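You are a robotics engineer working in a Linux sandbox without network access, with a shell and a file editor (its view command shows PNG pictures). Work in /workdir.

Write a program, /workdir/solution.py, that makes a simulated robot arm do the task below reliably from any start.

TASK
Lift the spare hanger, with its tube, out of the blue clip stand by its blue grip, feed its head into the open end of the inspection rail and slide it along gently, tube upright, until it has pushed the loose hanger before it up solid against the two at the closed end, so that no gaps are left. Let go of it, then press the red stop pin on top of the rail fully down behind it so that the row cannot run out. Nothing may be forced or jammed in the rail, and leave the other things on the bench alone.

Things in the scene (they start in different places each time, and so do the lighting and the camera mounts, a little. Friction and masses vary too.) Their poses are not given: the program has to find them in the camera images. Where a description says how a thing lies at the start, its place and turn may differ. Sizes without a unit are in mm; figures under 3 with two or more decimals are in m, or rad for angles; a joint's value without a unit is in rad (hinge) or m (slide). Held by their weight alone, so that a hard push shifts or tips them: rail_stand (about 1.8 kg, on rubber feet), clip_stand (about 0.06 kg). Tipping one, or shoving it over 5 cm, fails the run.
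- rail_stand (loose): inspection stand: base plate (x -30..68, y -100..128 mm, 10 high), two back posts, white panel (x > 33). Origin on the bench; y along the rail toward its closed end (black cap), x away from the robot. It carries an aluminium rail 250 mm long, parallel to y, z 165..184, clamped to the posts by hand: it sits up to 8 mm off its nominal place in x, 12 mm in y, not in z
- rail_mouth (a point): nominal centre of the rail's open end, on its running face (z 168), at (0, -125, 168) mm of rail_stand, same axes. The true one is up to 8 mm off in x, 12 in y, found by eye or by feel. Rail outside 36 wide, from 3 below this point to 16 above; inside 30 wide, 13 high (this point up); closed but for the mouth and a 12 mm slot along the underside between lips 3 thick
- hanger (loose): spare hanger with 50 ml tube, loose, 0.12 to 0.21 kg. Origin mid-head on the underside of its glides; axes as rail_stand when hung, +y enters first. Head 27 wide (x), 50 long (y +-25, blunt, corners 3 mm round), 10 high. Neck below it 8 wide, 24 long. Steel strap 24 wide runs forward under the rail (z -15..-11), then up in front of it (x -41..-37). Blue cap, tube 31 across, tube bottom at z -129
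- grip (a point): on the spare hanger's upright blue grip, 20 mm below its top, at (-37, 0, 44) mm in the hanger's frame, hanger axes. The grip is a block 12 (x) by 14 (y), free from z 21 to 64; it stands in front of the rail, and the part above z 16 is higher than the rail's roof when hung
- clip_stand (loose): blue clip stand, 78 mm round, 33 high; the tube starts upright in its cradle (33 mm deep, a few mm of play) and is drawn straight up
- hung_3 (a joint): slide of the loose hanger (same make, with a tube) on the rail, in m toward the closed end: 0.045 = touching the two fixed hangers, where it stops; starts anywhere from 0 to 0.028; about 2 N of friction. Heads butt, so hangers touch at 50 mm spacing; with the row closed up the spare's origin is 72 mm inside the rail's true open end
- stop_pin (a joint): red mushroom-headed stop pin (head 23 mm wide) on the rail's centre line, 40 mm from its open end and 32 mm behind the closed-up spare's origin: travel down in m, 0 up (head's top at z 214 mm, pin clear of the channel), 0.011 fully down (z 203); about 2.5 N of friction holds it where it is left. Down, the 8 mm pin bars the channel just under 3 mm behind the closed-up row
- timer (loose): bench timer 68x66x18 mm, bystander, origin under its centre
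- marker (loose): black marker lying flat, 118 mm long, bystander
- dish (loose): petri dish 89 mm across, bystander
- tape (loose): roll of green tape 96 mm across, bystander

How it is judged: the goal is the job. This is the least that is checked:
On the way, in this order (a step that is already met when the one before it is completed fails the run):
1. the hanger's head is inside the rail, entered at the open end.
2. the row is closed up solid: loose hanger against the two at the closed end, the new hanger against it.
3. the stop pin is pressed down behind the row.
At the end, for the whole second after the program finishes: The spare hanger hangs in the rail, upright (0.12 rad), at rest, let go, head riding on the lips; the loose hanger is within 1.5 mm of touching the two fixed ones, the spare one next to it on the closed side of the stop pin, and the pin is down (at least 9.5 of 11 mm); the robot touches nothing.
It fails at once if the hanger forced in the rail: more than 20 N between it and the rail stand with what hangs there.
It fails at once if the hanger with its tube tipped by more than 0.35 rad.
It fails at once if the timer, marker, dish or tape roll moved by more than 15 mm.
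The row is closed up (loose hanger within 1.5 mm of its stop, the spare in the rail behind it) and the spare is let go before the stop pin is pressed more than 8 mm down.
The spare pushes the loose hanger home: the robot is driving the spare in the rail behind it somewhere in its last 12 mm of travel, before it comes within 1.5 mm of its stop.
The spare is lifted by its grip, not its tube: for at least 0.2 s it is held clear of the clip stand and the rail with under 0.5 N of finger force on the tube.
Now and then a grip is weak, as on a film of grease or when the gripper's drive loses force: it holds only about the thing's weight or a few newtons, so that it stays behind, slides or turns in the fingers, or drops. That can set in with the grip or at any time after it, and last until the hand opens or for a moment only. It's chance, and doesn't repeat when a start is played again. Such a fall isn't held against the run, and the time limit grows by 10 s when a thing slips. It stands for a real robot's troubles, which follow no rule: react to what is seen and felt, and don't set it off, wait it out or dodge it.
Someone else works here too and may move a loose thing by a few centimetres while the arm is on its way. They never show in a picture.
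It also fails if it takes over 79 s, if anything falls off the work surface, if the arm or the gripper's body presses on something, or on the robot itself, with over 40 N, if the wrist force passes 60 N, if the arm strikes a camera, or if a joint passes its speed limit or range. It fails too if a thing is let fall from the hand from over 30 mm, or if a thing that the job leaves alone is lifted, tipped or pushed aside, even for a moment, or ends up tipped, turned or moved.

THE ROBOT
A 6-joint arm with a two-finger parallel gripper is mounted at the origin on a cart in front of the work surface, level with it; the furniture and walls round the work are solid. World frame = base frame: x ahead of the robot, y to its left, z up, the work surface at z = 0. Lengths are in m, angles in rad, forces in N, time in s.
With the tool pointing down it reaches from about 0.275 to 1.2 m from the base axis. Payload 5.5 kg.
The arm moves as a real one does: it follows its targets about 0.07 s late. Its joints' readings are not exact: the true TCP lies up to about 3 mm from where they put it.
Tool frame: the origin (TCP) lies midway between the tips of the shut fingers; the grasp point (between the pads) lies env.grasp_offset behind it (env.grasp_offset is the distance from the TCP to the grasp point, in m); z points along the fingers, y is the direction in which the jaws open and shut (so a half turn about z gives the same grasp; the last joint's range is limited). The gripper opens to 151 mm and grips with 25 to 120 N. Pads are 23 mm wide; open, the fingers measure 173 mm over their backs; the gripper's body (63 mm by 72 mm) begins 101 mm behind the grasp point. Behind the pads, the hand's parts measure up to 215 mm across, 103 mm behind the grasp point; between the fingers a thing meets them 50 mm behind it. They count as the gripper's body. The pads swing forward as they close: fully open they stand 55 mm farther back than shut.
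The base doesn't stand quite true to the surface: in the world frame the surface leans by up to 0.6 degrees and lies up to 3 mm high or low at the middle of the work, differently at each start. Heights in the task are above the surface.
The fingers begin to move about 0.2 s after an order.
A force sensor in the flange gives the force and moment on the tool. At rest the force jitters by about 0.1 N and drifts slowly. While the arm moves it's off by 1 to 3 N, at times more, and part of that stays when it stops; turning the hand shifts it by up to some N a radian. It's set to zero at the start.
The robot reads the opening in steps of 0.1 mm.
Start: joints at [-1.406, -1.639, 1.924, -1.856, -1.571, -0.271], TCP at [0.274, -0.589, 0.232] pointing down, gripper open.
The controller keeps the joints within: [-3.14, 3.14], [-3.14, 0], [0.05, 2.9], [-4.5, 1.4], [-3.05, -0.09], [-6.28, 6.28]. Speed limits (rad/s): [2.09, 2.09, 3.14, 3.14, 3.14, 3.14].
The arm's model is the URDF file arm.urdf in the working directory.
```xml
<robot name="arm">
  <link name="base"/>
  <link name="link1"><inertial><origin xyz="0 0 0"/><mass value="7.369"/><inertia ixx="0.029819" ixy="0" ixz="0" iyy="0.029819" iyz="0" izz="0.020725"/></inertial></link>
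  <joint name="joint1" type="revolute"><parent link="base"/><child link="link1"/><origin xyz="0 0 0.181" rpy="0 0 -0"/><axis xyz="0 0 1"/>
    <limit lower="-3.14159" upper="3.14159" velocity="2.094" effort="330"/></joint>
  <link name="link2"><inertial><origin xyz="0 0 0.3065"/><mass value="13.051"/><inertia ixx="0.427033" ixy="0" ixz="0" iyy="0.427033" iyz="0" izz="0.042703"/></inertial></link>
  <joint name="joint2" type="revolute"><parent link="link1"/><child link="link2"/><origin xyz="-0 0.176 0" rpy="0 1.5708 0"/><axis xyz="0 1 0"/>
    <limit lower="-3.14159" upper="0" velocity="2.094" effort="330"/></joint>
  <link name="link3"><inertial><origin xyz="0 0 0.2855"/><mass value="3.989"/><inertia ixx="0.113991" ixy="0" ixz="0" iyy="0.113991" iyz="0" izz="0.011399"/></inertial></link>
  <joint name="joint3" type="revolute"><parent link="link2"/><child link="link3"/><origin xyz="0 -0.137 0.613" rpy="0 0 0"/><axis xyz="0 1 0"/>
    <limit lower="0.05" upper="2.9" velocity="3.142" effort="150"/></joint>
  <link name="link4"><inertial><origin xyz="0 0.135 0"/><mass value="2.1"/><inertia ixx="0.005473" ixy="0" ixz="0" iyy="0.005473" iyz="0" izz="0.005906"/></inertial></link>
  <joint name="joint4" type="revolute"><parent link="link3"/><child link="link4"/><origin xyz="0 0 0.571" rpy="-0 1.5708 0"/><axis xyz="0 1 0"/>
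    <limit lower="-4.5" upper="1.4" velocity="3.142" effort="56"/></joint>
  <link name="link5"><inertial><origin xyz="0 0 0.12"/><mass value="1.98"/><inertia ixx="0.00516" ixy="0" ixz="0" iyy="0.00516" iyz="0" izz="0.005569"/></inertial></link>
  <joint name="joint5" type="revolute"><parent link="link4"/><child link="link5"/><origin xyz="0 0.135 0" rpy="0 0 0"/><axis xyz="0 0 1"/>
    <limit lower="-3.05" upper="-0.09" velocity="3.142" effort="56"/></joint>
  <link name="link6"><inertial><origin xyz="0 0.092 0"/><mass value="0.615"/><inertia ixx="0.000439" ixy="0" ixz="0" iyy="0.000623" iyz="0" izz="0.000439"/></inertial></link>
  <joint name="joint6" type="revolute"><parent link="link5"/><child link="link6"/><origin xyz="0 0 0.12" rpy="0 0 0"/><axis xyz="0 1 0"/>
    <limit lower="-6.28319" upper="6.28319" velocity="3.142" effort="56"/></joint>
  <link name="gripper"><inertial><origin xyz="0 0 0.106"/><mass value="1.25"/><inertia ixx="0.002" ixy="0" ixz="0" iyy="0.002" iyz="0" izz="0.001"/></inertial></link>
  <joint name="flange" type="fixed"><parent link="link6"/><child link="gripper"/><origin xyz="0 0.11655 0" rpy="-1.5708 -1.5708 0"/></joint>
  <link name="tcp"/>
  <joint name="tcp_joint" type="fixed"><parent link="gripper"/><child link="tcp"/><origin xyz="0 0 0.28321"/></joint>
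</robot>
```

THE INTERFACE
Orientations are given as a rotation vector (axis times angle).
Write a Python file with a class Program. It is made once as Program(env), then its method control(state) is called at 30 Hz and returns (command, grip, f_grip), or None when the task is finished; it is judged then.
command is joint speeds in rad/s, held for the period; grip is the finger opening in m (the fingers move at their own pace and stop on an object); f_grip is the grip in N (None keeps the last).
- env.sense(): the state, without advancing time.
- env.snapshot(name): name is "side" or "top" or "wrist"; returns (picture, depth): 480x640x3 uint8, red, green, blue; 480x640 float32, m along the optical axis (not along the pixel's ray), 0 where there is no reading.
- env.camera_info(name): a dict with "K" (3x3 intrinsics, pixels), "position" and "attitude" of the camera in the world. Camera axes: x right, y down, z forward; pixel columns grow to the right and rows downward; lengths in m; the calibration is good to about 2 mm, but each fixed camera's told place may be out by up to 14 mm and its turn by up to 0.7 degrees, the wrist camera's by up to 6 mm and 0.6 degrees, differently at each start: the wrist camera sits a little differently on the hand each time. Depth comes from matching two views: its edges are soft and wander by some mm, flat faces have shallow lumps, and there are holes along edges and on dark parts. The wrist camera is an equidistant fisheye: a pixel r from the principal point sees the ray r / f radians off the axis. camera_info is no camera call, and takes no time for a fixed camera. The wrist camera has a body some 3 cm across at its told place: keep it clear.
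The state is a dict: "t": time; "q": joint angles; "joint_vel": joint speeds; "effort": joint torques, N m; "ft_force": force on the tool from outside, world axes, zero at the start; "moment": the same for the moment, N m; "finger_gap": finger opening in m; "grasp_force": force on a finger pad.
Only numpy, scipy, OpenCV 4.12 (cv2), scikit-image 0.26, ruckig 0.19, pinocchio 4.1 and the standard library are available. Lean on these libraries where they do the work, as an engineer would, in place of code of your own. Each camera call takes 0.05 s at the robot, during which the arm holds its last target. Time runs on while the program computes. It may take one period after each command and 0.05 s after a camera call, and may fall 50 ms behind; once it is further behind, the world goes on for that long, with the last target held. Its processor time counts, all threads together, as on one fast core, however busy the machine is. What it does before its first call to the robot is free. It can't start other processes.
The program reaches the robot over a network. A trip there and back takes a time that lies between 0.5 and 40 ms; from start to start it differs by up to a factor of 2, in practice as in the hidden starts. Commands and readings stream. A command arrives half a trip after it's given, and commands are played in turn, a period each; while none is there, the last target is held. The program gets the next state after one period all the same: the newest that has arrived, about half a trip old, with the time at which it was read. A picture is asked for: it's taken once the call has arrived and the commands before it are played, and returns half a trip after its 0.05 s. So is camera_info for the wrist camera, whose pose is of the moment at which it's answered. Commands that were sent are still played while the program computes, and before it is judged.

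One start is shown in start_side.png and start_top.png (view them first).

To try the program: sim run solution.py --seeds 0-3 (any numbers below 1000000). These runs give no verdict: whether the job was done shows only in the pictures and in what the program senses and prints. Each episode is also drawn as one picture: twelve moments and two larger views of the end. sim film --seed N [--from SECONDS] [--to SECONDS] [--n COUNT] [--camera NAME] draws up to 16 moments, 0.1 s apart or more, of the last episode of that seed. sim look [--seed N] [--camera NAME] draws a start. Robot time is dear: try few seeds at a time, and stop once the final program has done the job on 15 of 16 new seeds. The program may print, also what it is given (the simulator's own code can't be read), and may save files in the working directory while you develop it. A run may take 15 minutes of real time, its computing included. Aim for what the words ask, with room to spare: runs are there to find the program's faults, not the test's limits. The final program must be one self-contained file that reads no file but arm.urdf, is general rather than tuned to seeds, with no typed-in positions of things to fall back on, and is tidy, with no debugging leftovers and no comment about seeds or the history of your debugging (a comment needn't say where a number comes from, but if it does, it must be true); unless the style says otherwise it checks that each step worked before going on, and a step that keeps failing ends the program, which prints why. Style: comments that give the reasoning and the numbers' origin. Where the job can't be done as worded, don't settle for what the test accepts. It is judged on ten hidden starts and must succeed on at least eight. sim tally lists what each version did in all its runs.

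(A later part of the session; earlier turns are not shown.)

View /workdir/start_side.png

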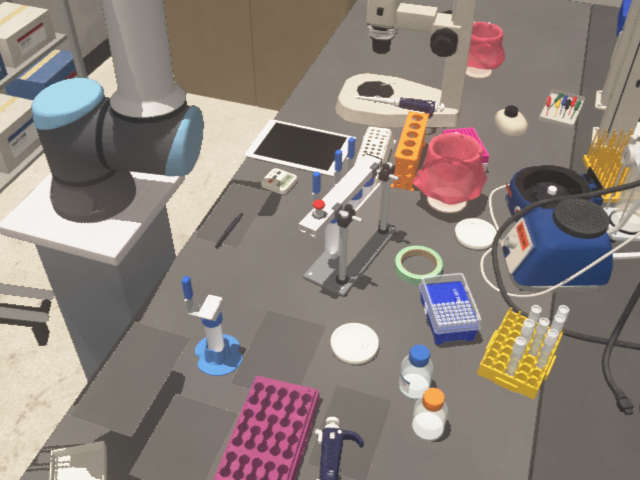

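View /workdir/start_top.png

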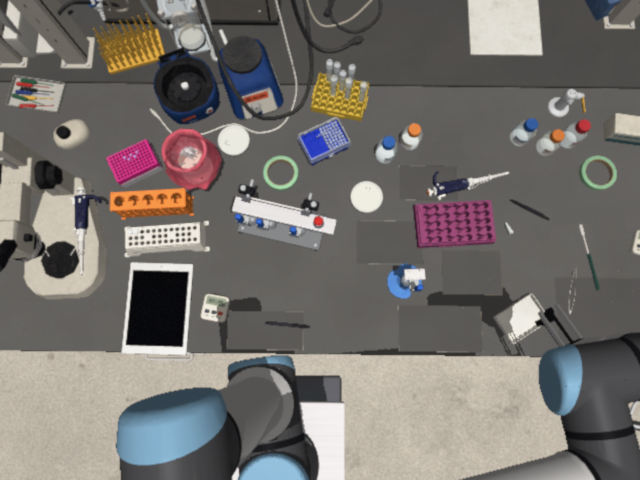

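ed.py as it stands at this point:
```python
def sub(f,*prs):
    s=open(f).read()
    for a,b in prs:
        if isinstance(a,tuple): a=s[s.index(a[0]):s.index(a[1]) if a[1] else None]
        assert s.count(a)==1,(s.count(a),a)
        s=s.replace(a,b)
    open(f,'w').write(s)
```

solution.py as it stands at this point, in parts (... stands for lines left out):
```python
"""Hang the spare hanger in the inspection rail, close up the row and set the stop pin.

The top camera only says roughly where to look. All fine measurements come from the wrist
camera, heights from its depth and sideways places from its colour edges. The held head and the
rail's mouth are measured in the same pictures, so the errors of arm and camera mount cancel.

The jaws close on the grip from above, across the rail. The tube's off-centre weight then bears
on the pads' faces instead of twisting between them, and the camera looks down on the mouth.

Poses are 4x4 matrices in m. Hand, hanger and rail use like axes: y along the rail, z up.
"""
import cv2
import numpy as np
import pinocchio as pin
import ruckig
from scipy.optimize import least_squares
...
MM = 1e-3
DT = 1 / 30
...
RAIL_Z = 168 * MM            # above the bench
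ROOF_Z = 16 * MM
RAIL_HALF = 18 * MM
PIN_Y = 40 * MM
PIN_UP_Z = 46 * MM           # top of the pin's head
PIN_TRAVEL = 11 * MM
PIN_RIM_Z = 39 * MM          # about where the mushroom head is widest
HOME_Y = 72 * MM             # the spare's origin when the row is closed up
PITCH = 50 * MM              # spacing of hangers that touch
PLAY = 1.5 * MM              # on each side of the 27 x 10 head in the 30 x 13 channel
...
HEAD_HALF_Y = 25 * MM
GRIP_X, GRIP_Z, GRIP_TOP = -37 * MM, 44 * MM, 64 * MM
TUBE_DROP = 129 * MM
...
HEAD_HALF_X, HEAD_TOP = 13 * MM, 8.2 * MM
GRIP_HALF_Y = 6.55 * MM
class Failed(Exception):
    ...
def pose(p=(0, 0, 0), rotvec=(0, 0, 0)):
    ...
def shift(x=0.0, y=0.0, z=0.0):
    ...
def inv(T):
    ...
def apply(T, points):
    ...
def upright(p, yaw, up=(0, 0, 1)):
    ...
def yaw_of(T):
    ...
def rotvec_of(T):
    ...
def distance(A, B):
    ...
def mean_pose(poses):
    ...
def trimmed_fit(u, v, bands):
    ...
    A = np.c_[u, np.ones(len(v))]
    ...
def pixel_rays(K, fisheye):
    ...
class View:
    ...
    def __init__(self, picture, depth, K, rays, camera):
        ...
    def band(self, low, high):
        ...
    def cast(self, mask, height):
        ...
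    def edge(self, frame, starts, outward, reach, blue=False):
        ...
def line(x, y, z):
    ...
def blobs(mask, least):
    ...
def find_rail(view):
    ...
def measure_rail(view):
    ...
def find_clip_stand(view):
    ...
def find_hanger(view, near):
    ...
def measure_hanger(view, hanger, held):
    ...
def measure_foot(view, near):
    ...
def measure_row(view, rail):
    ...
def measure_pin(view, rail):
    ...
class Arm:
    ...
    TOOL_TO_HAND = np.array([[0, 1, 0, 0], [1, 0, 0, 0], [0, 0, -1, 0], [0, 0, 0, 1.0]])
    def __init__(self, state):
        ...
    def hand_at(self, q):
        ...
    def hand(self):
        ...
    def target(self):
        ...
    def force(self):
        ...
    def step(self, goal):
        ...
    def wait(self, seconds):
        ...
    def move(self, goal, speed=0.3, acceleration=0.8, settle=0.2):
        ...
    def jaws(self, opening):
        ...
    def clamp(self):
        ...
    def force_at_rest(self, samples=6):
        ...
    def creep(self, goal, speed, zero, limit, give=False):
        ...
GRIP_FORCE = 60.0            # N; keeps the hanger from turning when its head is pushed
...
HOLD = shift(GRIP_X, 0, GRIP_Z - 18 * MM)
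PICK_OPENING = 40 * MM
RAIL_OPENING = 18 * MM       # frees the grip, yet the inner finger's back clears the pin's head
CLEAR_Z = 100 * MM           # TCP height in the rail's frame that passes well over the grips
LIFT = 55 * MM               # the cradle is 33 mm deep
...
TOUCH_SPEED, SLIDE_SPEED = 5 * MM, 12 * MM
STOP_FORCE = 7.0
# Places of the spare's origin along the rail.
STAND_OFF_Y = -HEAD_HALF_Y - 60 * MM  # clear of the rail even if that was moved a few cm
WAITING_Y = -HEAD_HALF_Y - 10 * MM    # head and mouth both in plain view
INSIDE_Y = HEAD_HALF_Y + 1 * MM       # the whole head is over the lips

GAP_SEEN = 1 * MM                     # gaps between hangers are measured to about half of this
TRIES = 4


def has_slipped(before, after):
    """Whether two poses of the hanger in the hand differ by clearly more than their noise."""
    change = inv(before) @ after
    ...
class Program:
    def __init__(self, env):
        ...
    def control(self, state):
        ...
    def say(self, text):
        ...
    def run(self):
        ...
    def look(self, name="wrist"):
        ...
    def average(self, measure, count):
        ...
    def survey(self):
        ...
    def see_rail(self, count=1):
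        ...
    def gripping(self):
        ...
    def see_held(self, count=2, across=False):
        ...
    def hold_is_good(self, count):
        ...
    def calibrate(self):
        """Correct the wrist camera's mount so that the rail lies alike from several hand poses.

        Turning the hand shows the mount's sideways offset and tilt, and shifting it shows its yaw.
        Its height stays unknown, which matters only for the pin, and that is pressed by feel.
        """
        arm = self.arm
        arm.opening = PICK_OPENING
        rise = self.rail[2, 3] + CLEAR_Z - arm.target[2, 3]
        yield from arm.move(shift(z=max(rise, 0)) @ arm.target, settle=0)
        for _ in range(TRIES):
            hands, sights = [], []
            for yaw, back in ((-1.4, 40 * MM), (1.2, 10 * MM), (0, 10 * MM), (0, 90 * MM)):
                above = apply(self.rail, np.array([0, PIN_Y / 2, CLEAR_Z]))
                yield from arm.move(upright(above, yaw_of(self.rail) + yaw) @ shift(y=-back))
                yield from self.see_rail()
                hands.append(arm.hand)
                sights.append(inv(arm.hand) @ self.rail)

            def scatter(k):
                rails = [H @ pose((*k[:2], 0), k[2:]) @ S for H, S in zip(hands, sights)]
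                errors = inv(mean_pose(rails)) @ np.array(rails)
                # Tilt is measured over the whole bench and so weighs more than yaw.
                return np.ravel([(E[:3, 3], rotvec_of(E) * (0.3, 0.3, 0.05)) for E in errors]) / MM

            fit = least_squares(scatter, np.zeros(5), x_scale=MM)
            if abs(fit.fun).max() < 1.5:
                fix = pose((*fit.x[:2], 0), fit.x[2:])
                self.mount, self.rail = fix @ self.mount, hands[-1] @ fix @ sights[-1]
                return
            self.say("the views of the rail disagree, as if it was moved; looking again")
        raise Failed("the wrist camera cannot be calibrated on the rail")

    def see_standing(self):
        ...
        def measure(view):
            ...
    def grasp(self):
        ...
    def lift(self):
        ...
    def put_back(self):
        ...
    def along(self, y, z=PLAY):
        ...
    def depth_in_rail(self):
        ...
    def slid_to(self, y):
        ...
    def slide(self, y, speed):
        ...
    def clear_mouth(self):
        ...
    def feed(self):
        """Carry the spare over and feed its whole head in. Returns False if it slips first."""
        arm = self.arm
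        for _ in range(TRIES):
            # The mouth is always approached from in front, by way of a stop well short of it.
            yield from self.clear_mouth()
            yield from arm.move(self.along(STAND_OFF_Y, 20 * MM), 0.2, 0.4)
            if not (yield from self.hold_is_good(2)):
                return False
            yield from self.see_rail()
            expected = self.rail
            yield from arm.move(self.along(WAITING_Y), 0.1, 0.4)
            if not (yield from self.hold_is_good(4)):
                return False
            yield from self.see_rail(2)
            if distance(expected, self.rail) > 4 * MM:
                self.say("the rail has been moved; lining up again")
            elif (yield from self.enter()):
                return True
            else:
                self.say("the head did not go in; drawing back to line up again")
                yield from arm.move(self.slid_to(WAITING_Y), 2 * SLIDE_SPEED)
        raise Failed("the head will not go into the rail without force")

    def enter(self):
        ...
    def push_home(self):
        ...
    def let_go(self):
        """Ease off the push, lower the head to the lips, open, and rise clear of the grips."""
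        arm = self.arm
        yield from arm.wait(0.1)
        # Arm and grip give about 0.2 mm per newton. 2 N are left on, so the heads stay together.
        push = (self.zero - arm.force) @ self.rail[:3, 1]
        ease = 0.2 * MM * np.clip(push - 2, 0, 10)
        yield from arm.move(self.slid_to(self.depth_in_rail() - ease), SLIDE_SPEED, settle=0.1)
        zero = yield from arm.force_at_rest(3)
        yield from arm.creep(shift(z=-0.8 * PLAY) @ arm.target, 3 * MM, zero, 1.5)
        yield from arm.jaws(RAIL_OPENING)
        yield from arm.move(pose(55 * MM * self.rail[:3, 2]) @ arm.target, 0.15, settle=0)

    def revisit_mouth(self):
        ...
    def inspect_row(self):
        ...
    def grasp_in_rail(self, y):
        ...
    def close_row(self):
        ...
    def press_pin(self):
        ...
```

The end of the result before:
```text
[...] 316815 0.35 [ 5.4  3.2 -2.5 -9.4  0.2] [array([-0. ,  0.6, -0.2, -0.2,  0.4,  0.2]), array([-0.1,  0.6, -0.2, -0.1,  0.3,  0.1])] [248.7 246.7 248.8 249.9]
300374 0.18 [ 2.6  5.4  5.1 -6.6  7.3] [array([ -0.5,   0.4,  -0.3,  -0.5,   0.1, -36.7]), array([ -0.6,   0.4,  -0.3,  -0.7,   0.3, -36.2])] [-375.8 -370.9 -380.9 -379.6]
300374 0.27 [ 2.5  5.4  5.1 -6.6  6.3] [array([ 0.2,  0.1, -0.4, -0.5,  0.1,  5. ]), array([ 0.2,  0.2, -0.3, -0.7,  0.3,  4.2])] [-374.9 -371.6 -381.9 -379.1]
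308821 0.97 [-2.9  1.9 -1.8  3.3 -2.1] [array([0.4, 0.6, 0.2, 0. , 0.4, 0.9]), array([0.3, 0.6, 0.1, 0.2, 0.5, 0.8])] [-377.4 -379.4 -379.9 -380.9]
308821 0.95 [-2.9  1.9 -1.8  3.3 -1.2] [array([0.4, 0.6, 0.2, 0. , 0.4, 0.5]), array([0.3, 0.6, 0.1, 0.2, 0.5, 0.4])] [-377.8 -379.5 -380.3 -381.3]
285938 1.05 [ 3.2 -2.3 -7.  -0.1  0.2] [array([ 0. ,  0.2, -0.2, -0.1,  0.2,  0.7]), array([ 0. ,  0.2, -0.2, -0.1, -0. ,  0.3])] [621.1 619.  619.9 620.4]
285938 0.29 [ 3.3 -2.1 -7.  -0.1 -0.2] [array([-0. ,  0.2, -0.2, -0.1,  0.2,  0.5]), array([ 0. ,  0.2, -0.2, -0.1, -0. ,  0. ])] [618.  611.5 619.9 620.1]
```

```bash
cd /workdir; python3 - <<'E'
from ed import sub
sub('part1.py',("rail's mouth are measured in the same pictures, so","rail's mouth are measured from one hand pose, so"))
sub('part3.py',
('''            fit = least_squares(scatter, np.zeros(5), x_scale=MM)
            if abs(fit.fun).max() < 1.5:
''','''            # Views agree to about 0.2 mm, or 1 mm in bad shadows; a moved stand leaves far more.
            fit = least_squares(scatter, np.zeros(5), x_scale=MM, loss="soft_l1", f_scale=0.2)
            if abs(fit.fun).max() < 3 and abs(fit.x).max() < 0.03:
'''),
('''            yield from arm.move(self.along(STAND_OFF_Y, 20 * MM), 0.2, 0.4)
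''','''            # There the hand stands a little to the side, so that the camera is over the roof and
            # gets the rail's direction from both its edges.
            yield from arm.move(self.along(STAND_OFF_Y, 20 * MM) @ shift(x=22 * MM), 0.2, 0.4)
'''),
('''                self.say("the rail has been moved; lining up again")
            elif (yield from self.enter()):
                return True
            else:
                self.say("the head did not go in; drawing back to line up again")
                yield from arm.move(self.slid_to(WAITING_Y), 2 * SLIDE_SPEED)
''','''                self.say("the rail has been moved; lining up again")
                continue
            self.rail[:3, :3] = expected[:3, :3]
            if (yield from self.enter()):
                return True
            self.say("the head did not go in; drawing back to line up again")
            yield from arm.move(self.slid_to(WAITING_Y), 2 * SLIDE_SPEED)
'''),
("GAP_SEEN = 1 * MM                     # gaps between hangers are measured to about half of this","GAP_SEEN = 1.3 * MM          # hangers that touch can look up to 1 mm apart"),
('''        # Arm and grip give about 0.2 mm per newton. 2 N are left on, so the heads stay together.''','''        # Arm and grip give about 0.2 mm per newton. Taking half back keeps the heads together.'''),
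("0.2 * MM * np.clip(push - 2, 0, 10)","0.1 * MM * np.clip(push, 0, 10)"))
E
rm -f d/*; cat part1.py part2.py part3.py > solution.py; awk 'length>102' solution.py; sim run solution.py --seeds 100-115 | grep -v drawn
```

```text
    for top in blobs(view.blue & view.band(RAIL_Z + GRIP_TOP - 5 * MM, RAIL_Z + GRIP_TOP + 6 * MM), 60):
seed 100: ran (42.91 s)
  peaks (forces smoothed over 0.04 s; joint_speed as a share of its limit): {'wrist_N': 11.04, 'joint_speed': 0.47}
  printed:
     34.2 s  spare 70.8 mm inside the mouth, widest gap 0.3 mm, end stop felt
     41.6 s  pin 11.2 mm down
     41.6 s  done
seed 101: ran (44.27 s, 0.05 s of it while the program computed)
  peaks (forces smoothed over 0.04 s; joint_speed as a share of its limit): {'wrist_N': 9.16, 'joint_speed': 0.47}
  printed:
     35.2 s  spare 71.3 mm inside the mouth, widest gap -0.2 mm, end stop felt
     43.0 s  pin 11.8 mm down
     43.0 s  done
seed 102: ran (58.04 s)
  peaks (forces smoothed over 0.04 s; joint_speed as a share of its limit): {'wrist_N': 9.45, 'joint_speed': 0.47}; upsets: ['rail_stand was moved 26 mm at 27.9 s']
  printed:
     15.2 s  the spare has slipped in the fingers; starting again from the clip stand
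     30.7 s  the head did not go in; drawing back to line up again
     50.3 s  spare 70.9 mm inside the mouth, widest gap -0.1 mm, end stop felt
     56.7 s  pin 11.5 mm down
     56.7 s  done
seed 103: ran (47.64 s)
  peaks (forces smoothed over 0.04 s; joint_speed as a share of its limit): {'wrist_N': 9.26, 'joint_speed': 0.47}; upsets: ['rail_stand was moved 18 mm at 18.8 s']
  printed:
     19.9 s  the spare has shifted 10 mm in the fingers
     20.0 s  the rail has been moved; lining up again
     22.1 s  the spare has shifted 3 mm in the fingers
     38.9 s  spare 71.5 mm inside the mouth, widest gap -0.1 mm, end stop felt
     46.3 s  pin 11.1 mm down
     46.3 s  done
seed 104: ran (51.96 s)
  peaks (forces smoothed over 0.04 s; joint_speed as a share of its limit): {'wrist_N': 9.81, 'joint_speed': 0.47}
  printed:
     28.0 s  the spare sticks in the rail
     30.8 s  spare 32.7 mm inside the mouth, widest gap 37.5 mm, end stop not felt
     42.9 s  spare 71.2 mm inside the mouth, widest gap -0.2 mm, end stop felt
     50.7 s  pin 11.4 mm down
     50.7 s  done
seed 105: ran (43.93 s)
  peaks (forces smoothed over 0.04 s; joint_speed as a share of its limit): {'wrist_N': 9.59, 'joint_speed': 0.47}
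  printed:
     35.2 s  spare 71.0 mm inside the mouth, widest gap 0.1 mm, end stop felt
     42.6 s  pin 11.5 mm down
     42.6 s  done
seed 106: ran (43.83 s)
  peaks (forces smoothed over 0.04 s; joint_speed as a share of its limit): {'wrist_N': 9.18, 'joint_speed': 0.47}
  printed:
     34.8 s  spare 71.2 mm inside the mouth, widest gap -0.1 mm, end stop felt
     42.5 s  pin 11.4 mm down
     42.5 s  done
seed 107: ran (43.46 s)
  peaks (forces smoothed over 0.04 s; joint_speed as a share of its limit): {'wrist_N': 10.71, 'joint_speed': 0.47}
  printed:
     18.3 s  the spare has shifted 4 mm in the fingers
     35.1 s  spare 71.1 mm inside the mouth, widest gap 0.0 mm, end stop felt
     42.2 s  pin 11.2 mm down
     42.2 s  done
seed 108: ran (51.44 s)
  peaks (forces smoothed over 0.04 s; joint_speed as a share of its limit): {'wrist_N': 9.56, 'joint_speed': 0.47}; upsets: ['rail_stand was moved 27 mm at 20.1 s']
  printed:
     23.1 s  the head did not go in; drawing back to line up again
     43.1 s  spare 73.4 mm inside the mouth, widest gap 0.0 mm, end stop felt
     50.1 s  pin 11.4 mm down
     50.1 s  done
seed 109: ran (43.57 s, 0.22 s of it while the program computed)
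  peaks (forces smoothed over 0.04 s; joint_speed as a share of its limit): {'wrist_N': 11.27, 'joint_speed': 0.47}
  printed:
     34.7 s  spare 71.3 mm inside the mouth, widest gap -0.2 mm, end stop felt
     42.3 s  pin 11.3 mm down
     42.3 s  done
seed 110: ran (43.84 s, 0.06 s of it while the program computed)
  peaks (forces smoothed over 0.04 s; joint_speed as a share of its limit): {'wrist_N': 10.67, 'joint_speed': 0.47}
  printed:
     34.6 s  spare 71.5 mm inside the mouth, widest gap -0.3 mm, end stop felt
     42.5 s  pin 11.0 mm down
     42.5 s  done
seed 111: ran (51.38 s, 0.1 s of it while the program computed)
  peaks (forces smoothed over 0.04 s; joint_speed as a share of its limit): {'wrist_N': 8.68, 'joint_speed': 0.47}
  printed:
     15.0 s  the spare has slipped in the fingers; starting again from the clip stand
     42.6 s  spare 71.4 mm inside the mouth, widest gap -0.1 mm, end stop felt
     50.1 s  pin 11.5 mm down
     50.1 s  done
seed 112: ran (43.24 s)
  peaks (forces smoothed over 0.04 s; joint_speed as a share of its limit): {'wrist_N': 11.18, 'joint_speed': 0.47}
  printed:
     34.4 s  spare 70.0 mm inside the mouth, widest gap 0.8 mm, end stop felt
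     41.9 s  pin 11.5 mm down
     41.9 s  done
seed 113: ran (42.64 s, 0.1 s of it while the program computed)
  peaks (forces smoothed over 0.04 s; joint_speed as a share of its limit): {'wrist_N': 9.93, 'joint_speed': 0.47}
  printed:
     33.9 s  spare 71.5 mm inside the mouth, widest gap -0.1 mm, end stop felt
     41.3 s  pin 11.4 mm down
     41.3 s  done
seed 114: ran (42.99 s, 0.23 s of it while the program computed)
  peaks (forces smoothed over 0.04 s; joint_speed as a share of its limit): {'wrist_N': 9.6, 'joint_speed': 0.47}
  printed:
     35.0 s  spare 70.9 mm inside the mouth, widest gap 0.1 mm, end stop felt
     41.7 s  pin 11.0 mm down
     41.7 s  done
seed 115: ran (42.75 s)
  peaks (forces smoothed over 0.04 s; joint_speed as a share of its limit): {'wrist_N': 10.01, 'joint_speed': 0.46}
  printed:
     34.9 s  spare 72.0 mm inside the mouth, widest gap -0.3 mm, end stop felt
     41.5 s  pin 11.2 mm down
     41.5 s  done
16 run
```

```bash
cd /workdir; python3 -c "
import cv2,glob,numpy as np
o=[]
for s in range(100,116):
    a=cv2.imread(sorted(glob.glob(f'pics/film_*_{s}.png'))[-1]);c=cv2.resize(a[675:945,160:440],(448,432));cv2.putText(c,str(s),(5,25),0,.8,(0,255,255),2);o.append(c)
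cv2.imwrite('m.png',np.vstack([np.hstack(o[i:i+4]) for i in range(0,16,4)]))"; sim film --seed 108 --from 19 --to 31 --n 12 --camera wrist; sim film --seed 104 --from 20 --to 31 --n 12 --camera wrist; sim tally; ls pics | grep part
```

View /workdir/m.png

```text
picture: /workdir/pics/part_1_108.png
picture: /workdir/pics/part_2_104.png
version 1, p0.py: 1 runs, on seeds 1; peak wrist force 0 N, highest fall 0 mm, largest shift of a thing to be left alone 0 mm
version 2, p1.py: 3 runs, on seeds 2,4,6; peak wrist force 2 N, highest fall 0 mm, largest shift of a thing to be left alone 0 mm
version 3, t.py: 2 runs, on seeds 2,4; peak wrist force 13 N, highest fall 0 mm, largest shift of a thing to be left alone 0 mm
version 4, t.py: 2 runs, on seeds 0-1; peak wrist force 8 N, highest fall 0 mm, largest shift of a thing to be left alone 0 mm
version 5, t.py: 8 runs, on seeds 7-14; peak wrist force 11 N, highest fall 0 mm, largest shift of a thing to be left alone 0 mm
version 6, t.py: 2 runs, on seeds 15-16; peak wrist force 11 N, highest fall 0 mm, largest shift of a thing to be left alone 0 mm
version 7, t.py: 12 runs, on seeds 17-28; peak wrist force 11 N, highest fall 0 mm, largest shift of a thing to be left alone 0 mm
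version 8, solution.py as it stands: 16 runs, on seeds 100-115; peak wrist force 11 N, highest fall 0 mm, largest shift of a thing to be left alone 0 mm
part_0_14.png
part_1_108.png
part_2_104.png
```

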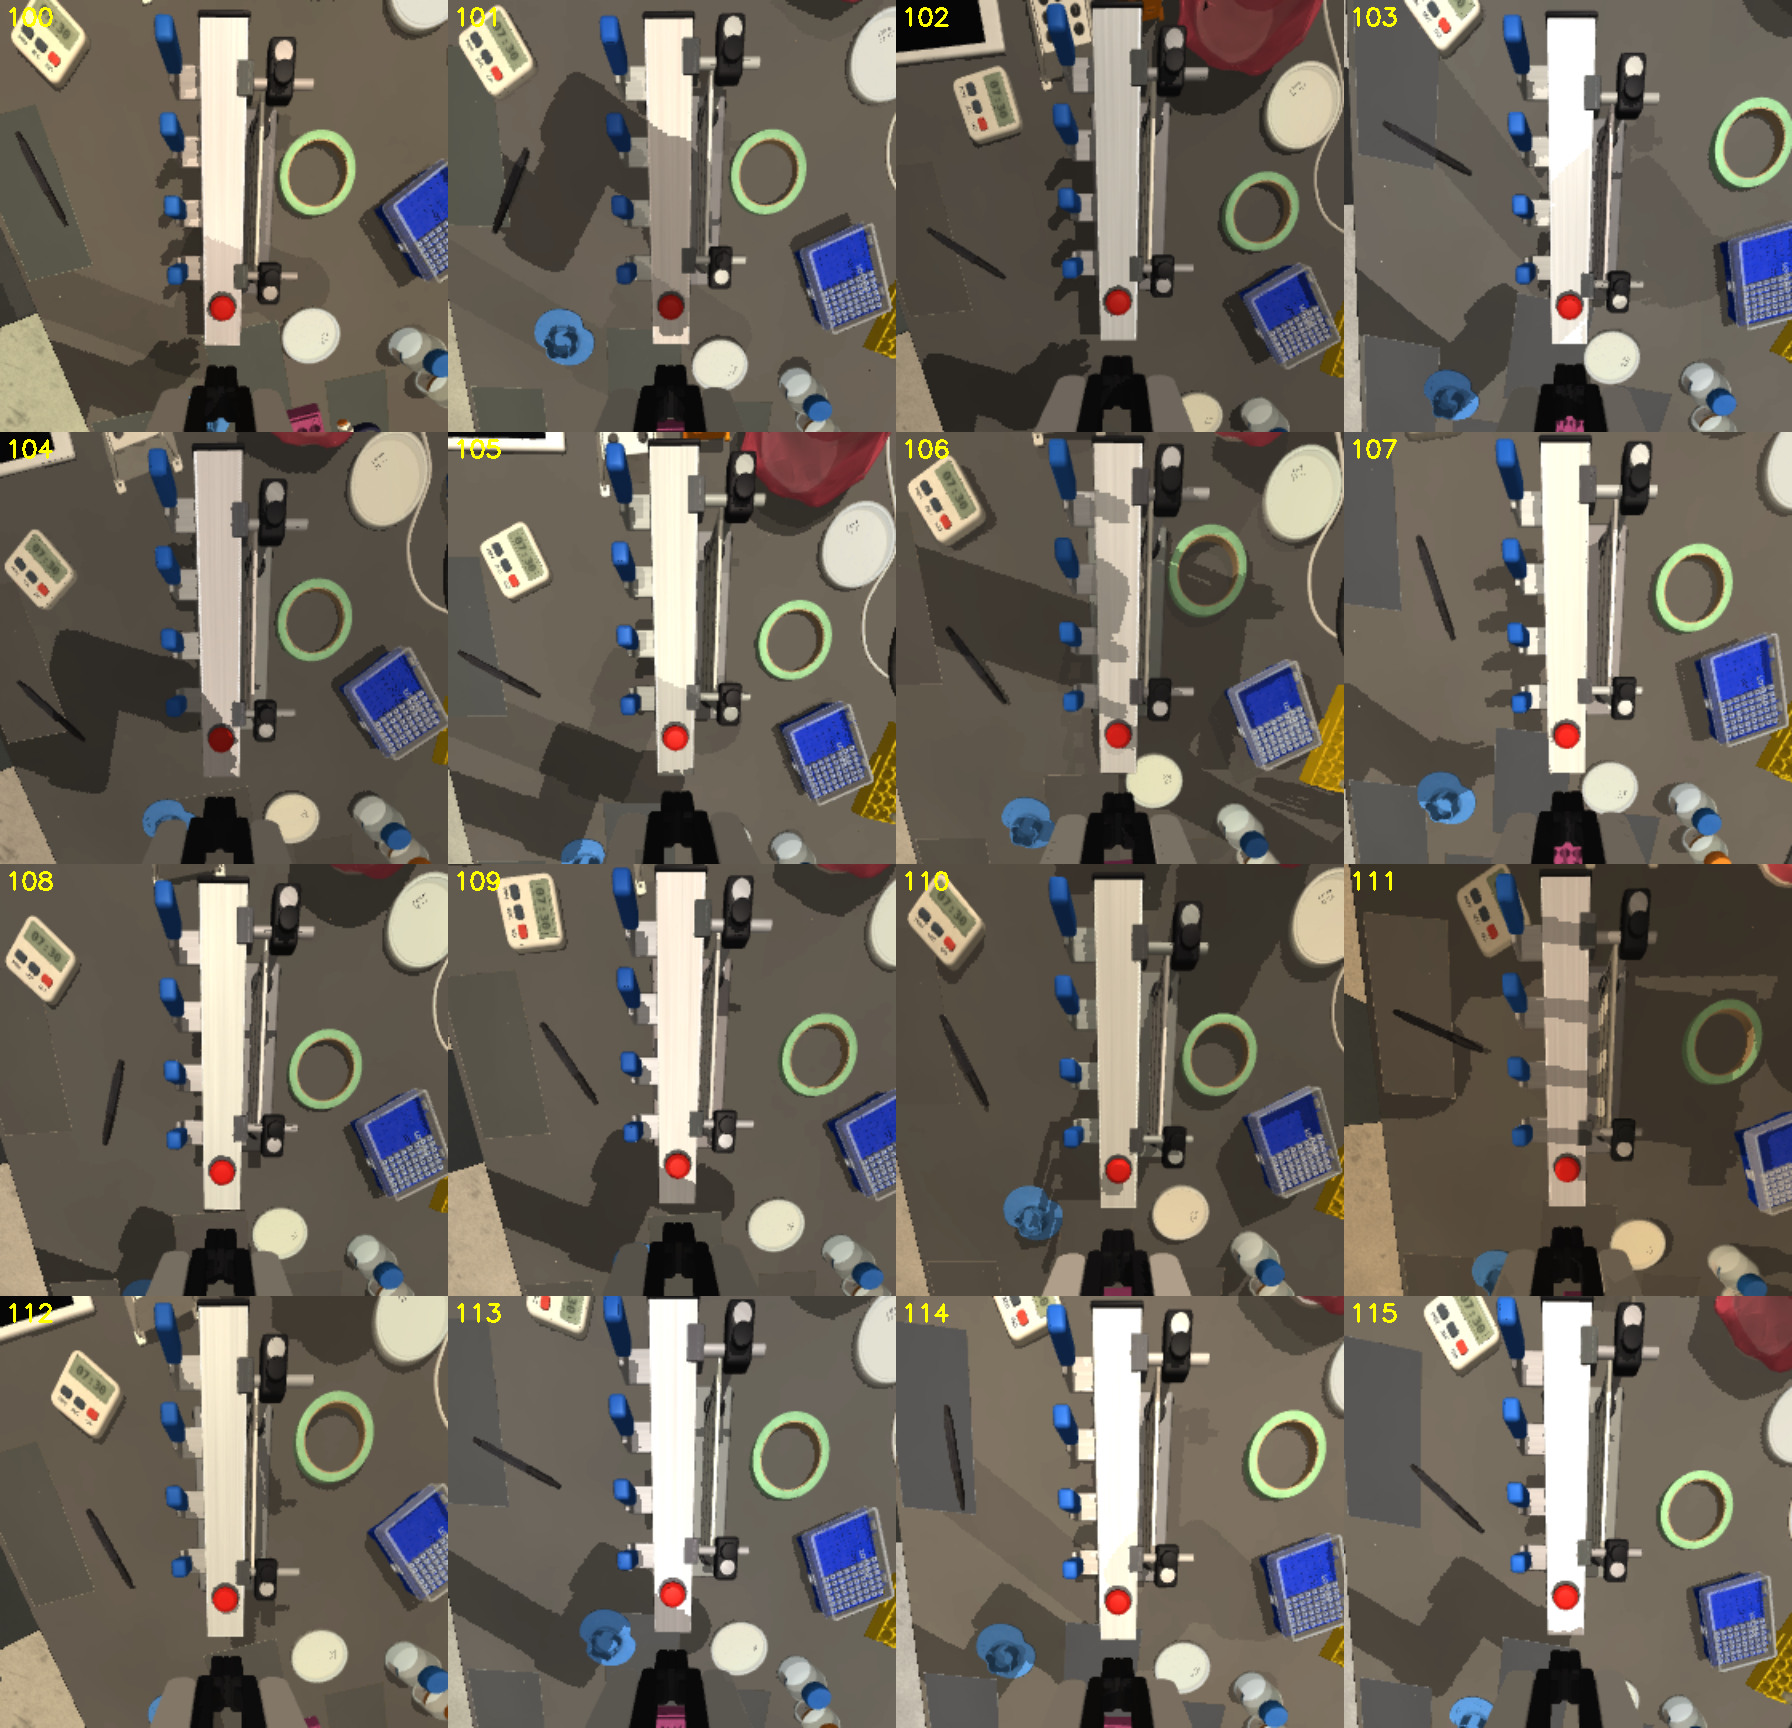

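View /workdir/pics/part_1_108.png

View /workdir/pics/part_2_104.png

```bash
cd /workdir; grep -n '#' solution.py; grep -niE 'seed|pickle|open\(|debug' solution.py; wc -l solution.py
```

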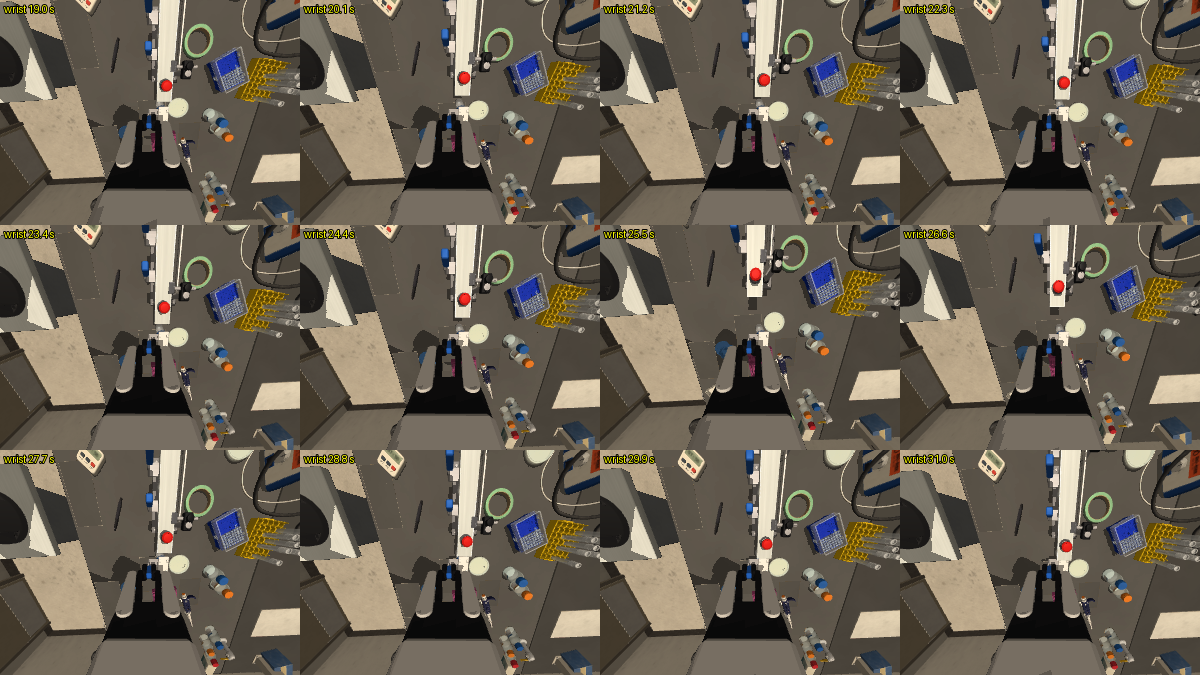

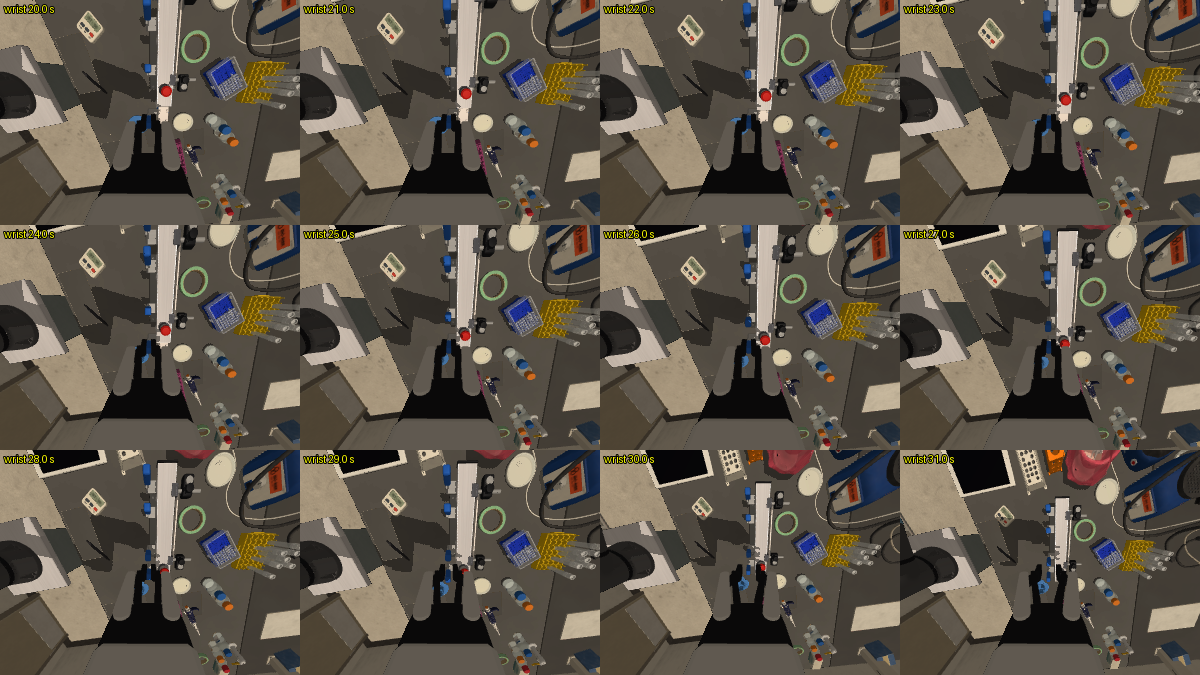

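```text
22:# Rail, from the task's figures. Its frame is at the true mouth, on the running face.
23:RAIL_Z = 168 * MM            # above the bench
27:PIN_UP_Z = 46 * MM           # top of the pin's head
29:PIN_RIM_Z = 39 * MM          # about where the mushroom head is widest
30:HOME_Y = 72 * MM             # the spare's origin when the row is closed up
31:PITCH = 50 * MM              # spacing of hangers that touch
32:PLAY = 1.5 * MM              # on each side of the 27 x 10 head in the 30 x 13 channel
34:# Hanger, from the task's figures.
39:# The hanger as the wrist camera sees it: the head's body lies inside its glides, and the grip's
40:# edges are rounded. HEAD_TOP was measured by feeling for the channel's floor and roof.
49:# ------------------------------------------------------------------------------- geometry
110:# ----------------------------------------------------------------------------- perception
128:        # The bench is fitted in every picture, so heights don't suffer from the camera's tilt.
194:        for yaw in np.arange(-1.2, 1.2, 0.015):     # the rail's front faces the robot
215:        # A side whose wall faces the camera is left out: wall and roof can look alike.
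228:        # With something white behind it the end doesn't show, and the pin's place stands for it.
276:        # Depth places the end first, so that a shadow's edge on the head isn't taken for it.
308:            # Only on the side away from the camera is the outline that of the grip's top.
323:# ------------------------------------------------------------------------------------ arm
328:    # The hand frame lies at the TCP: x along the jaws' travel, y toward the camera, z up the tool.
336:        self.q = np.array(state["q"])       # the joints' target: the sum of the speeds sent
425:                # The first 2 N may be sensor error. Against contacts of about 10 N/mm, 0.3 mm/s
426:                # per newton settles in 0.3 s, slow enough for the arm's lag.
434:# ------------------------------------------------------------------------------------ job
436:GRIP_FORCE = 60.0            # N; keeps the hanger from turning when its head is pushed
437:# Hand in the hanger's frame. The pads' centre, 18 mm behind the TCP, is on the grip point.
440:RAIL_OPENING = 18 * MM       # frees the grip, yet the inner finger's back clears the pin's head
441:CLEAR_Z = 100 * MM           # TCP height in the rail's frame that passes well over the grips
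442:LIFT = 55 * MM               # the cradle is 33 mm deep
443:# About 5 N/mm build up behind a blocked head and the arm stops about 0.13 s late, so at these
444:# speeds a stop at 7 N ends below the 20 N allowed. It is well above the row's 2 N of friction.
447:# Places of the spare's origin along the rail.
448:STAND_OFF_Y = -HEAD_HALF_Y - 60 * MM  # clear of the rail even if that was moved a few cm
449:WAITING_Y = -HEAD_HALF_Y - 10 * MM    # head and mouth both in plain view
450:INSIDE_Y = HEAD_HALF_Y + 1 * MM       # the whole head is over the lips
452:GAP_SEEN = 1.3 * MM          # hangers that touch can look up to 1 mm apart
471:        self.rail = None        # latest pose of the rail
472:        self.seat = None        # pose of the spare as it stood in the clip stand
473:        self.foot = None        # where the clip stand showed when the spare was just clear of it
474:        self.held = None        # pose of the spare in the hand
475:        self.zero = None        # force reading with the spare held free
504:    # ---- looking (the arm is at rest for each of these)
568:        # Within these bounds the pads still cover half the grip and the hand stays near upright.
571:    # ---- steps
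595:                # Tilt is measured over the whole bench and so weighs more than yaw.
598:            # Views agree to about 0.2 mm, or 1 mm in bad shadows; a moved stand leaves far more.
616:        # The hand stays upright if the spare leans in its cradle, and goes where the grip is.
637:            # A last look before the jaws shut, in case the stand was moved meanwhile.
704:            # The mouth is always approached from in front, by way of a stop well short of it.
706:            # There the hand stands a little to the side, so that the camera is over the roof and
707:            # gets the rail's direction from both its edges.
733:        # Slowly until the leading glides, which stand proud of the head, are in.
744:        # The stages are shorter than the 18 mm of slip that would take the grip out of the pads.
764:        # Arm and grip give about 0.2 mm per newton. Taking half back keeps the heads together.
781:            # From here the camera is past the first fixed hanger, and sees the same edge of its
782:            # grip as of the loose hanger's and, between the open fingers, the spare's.
823:        # The camera's height on the hand, and so the pin's, is uncertain by 6 mm.
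837 solution.py
```

```bash
cd /workdir; python3 - <<'E'
import ast
from ed import sub
a=ast.dump(ast.parse(open('solution.py').read()))
sub('solution.py',("# about where the mushroom head is widest","# where the mushroom head is widest; this one is judged from pictures"),
("    for top in blobs(view.blue & view.band(RAIL_Z + GRIP_TOP - 5 * MM, RAIL_Z + GRIP_TOP + 6 * MM), 60):","    for top in blobs(view.blue & view.band(RAIL_Z + GRIP_TOP - 5 * MM,\n                                           RAIL_Z + GRIP_TOP + 6 * MM), 60):"))
print('same code:',a==ast.dump(ast.parse(open('solution.py').read())))
E
rm -rf d __pycache__ a[0-9].py b[12].py p[01].py part[123].py part1_old.py dbg.py inj.py probe.py lg.py ed.py t.py m.png m2.png; ls
```

```text
same code: True
arm.urdf
pics
solution.py
start_side.png
start_top.png
```

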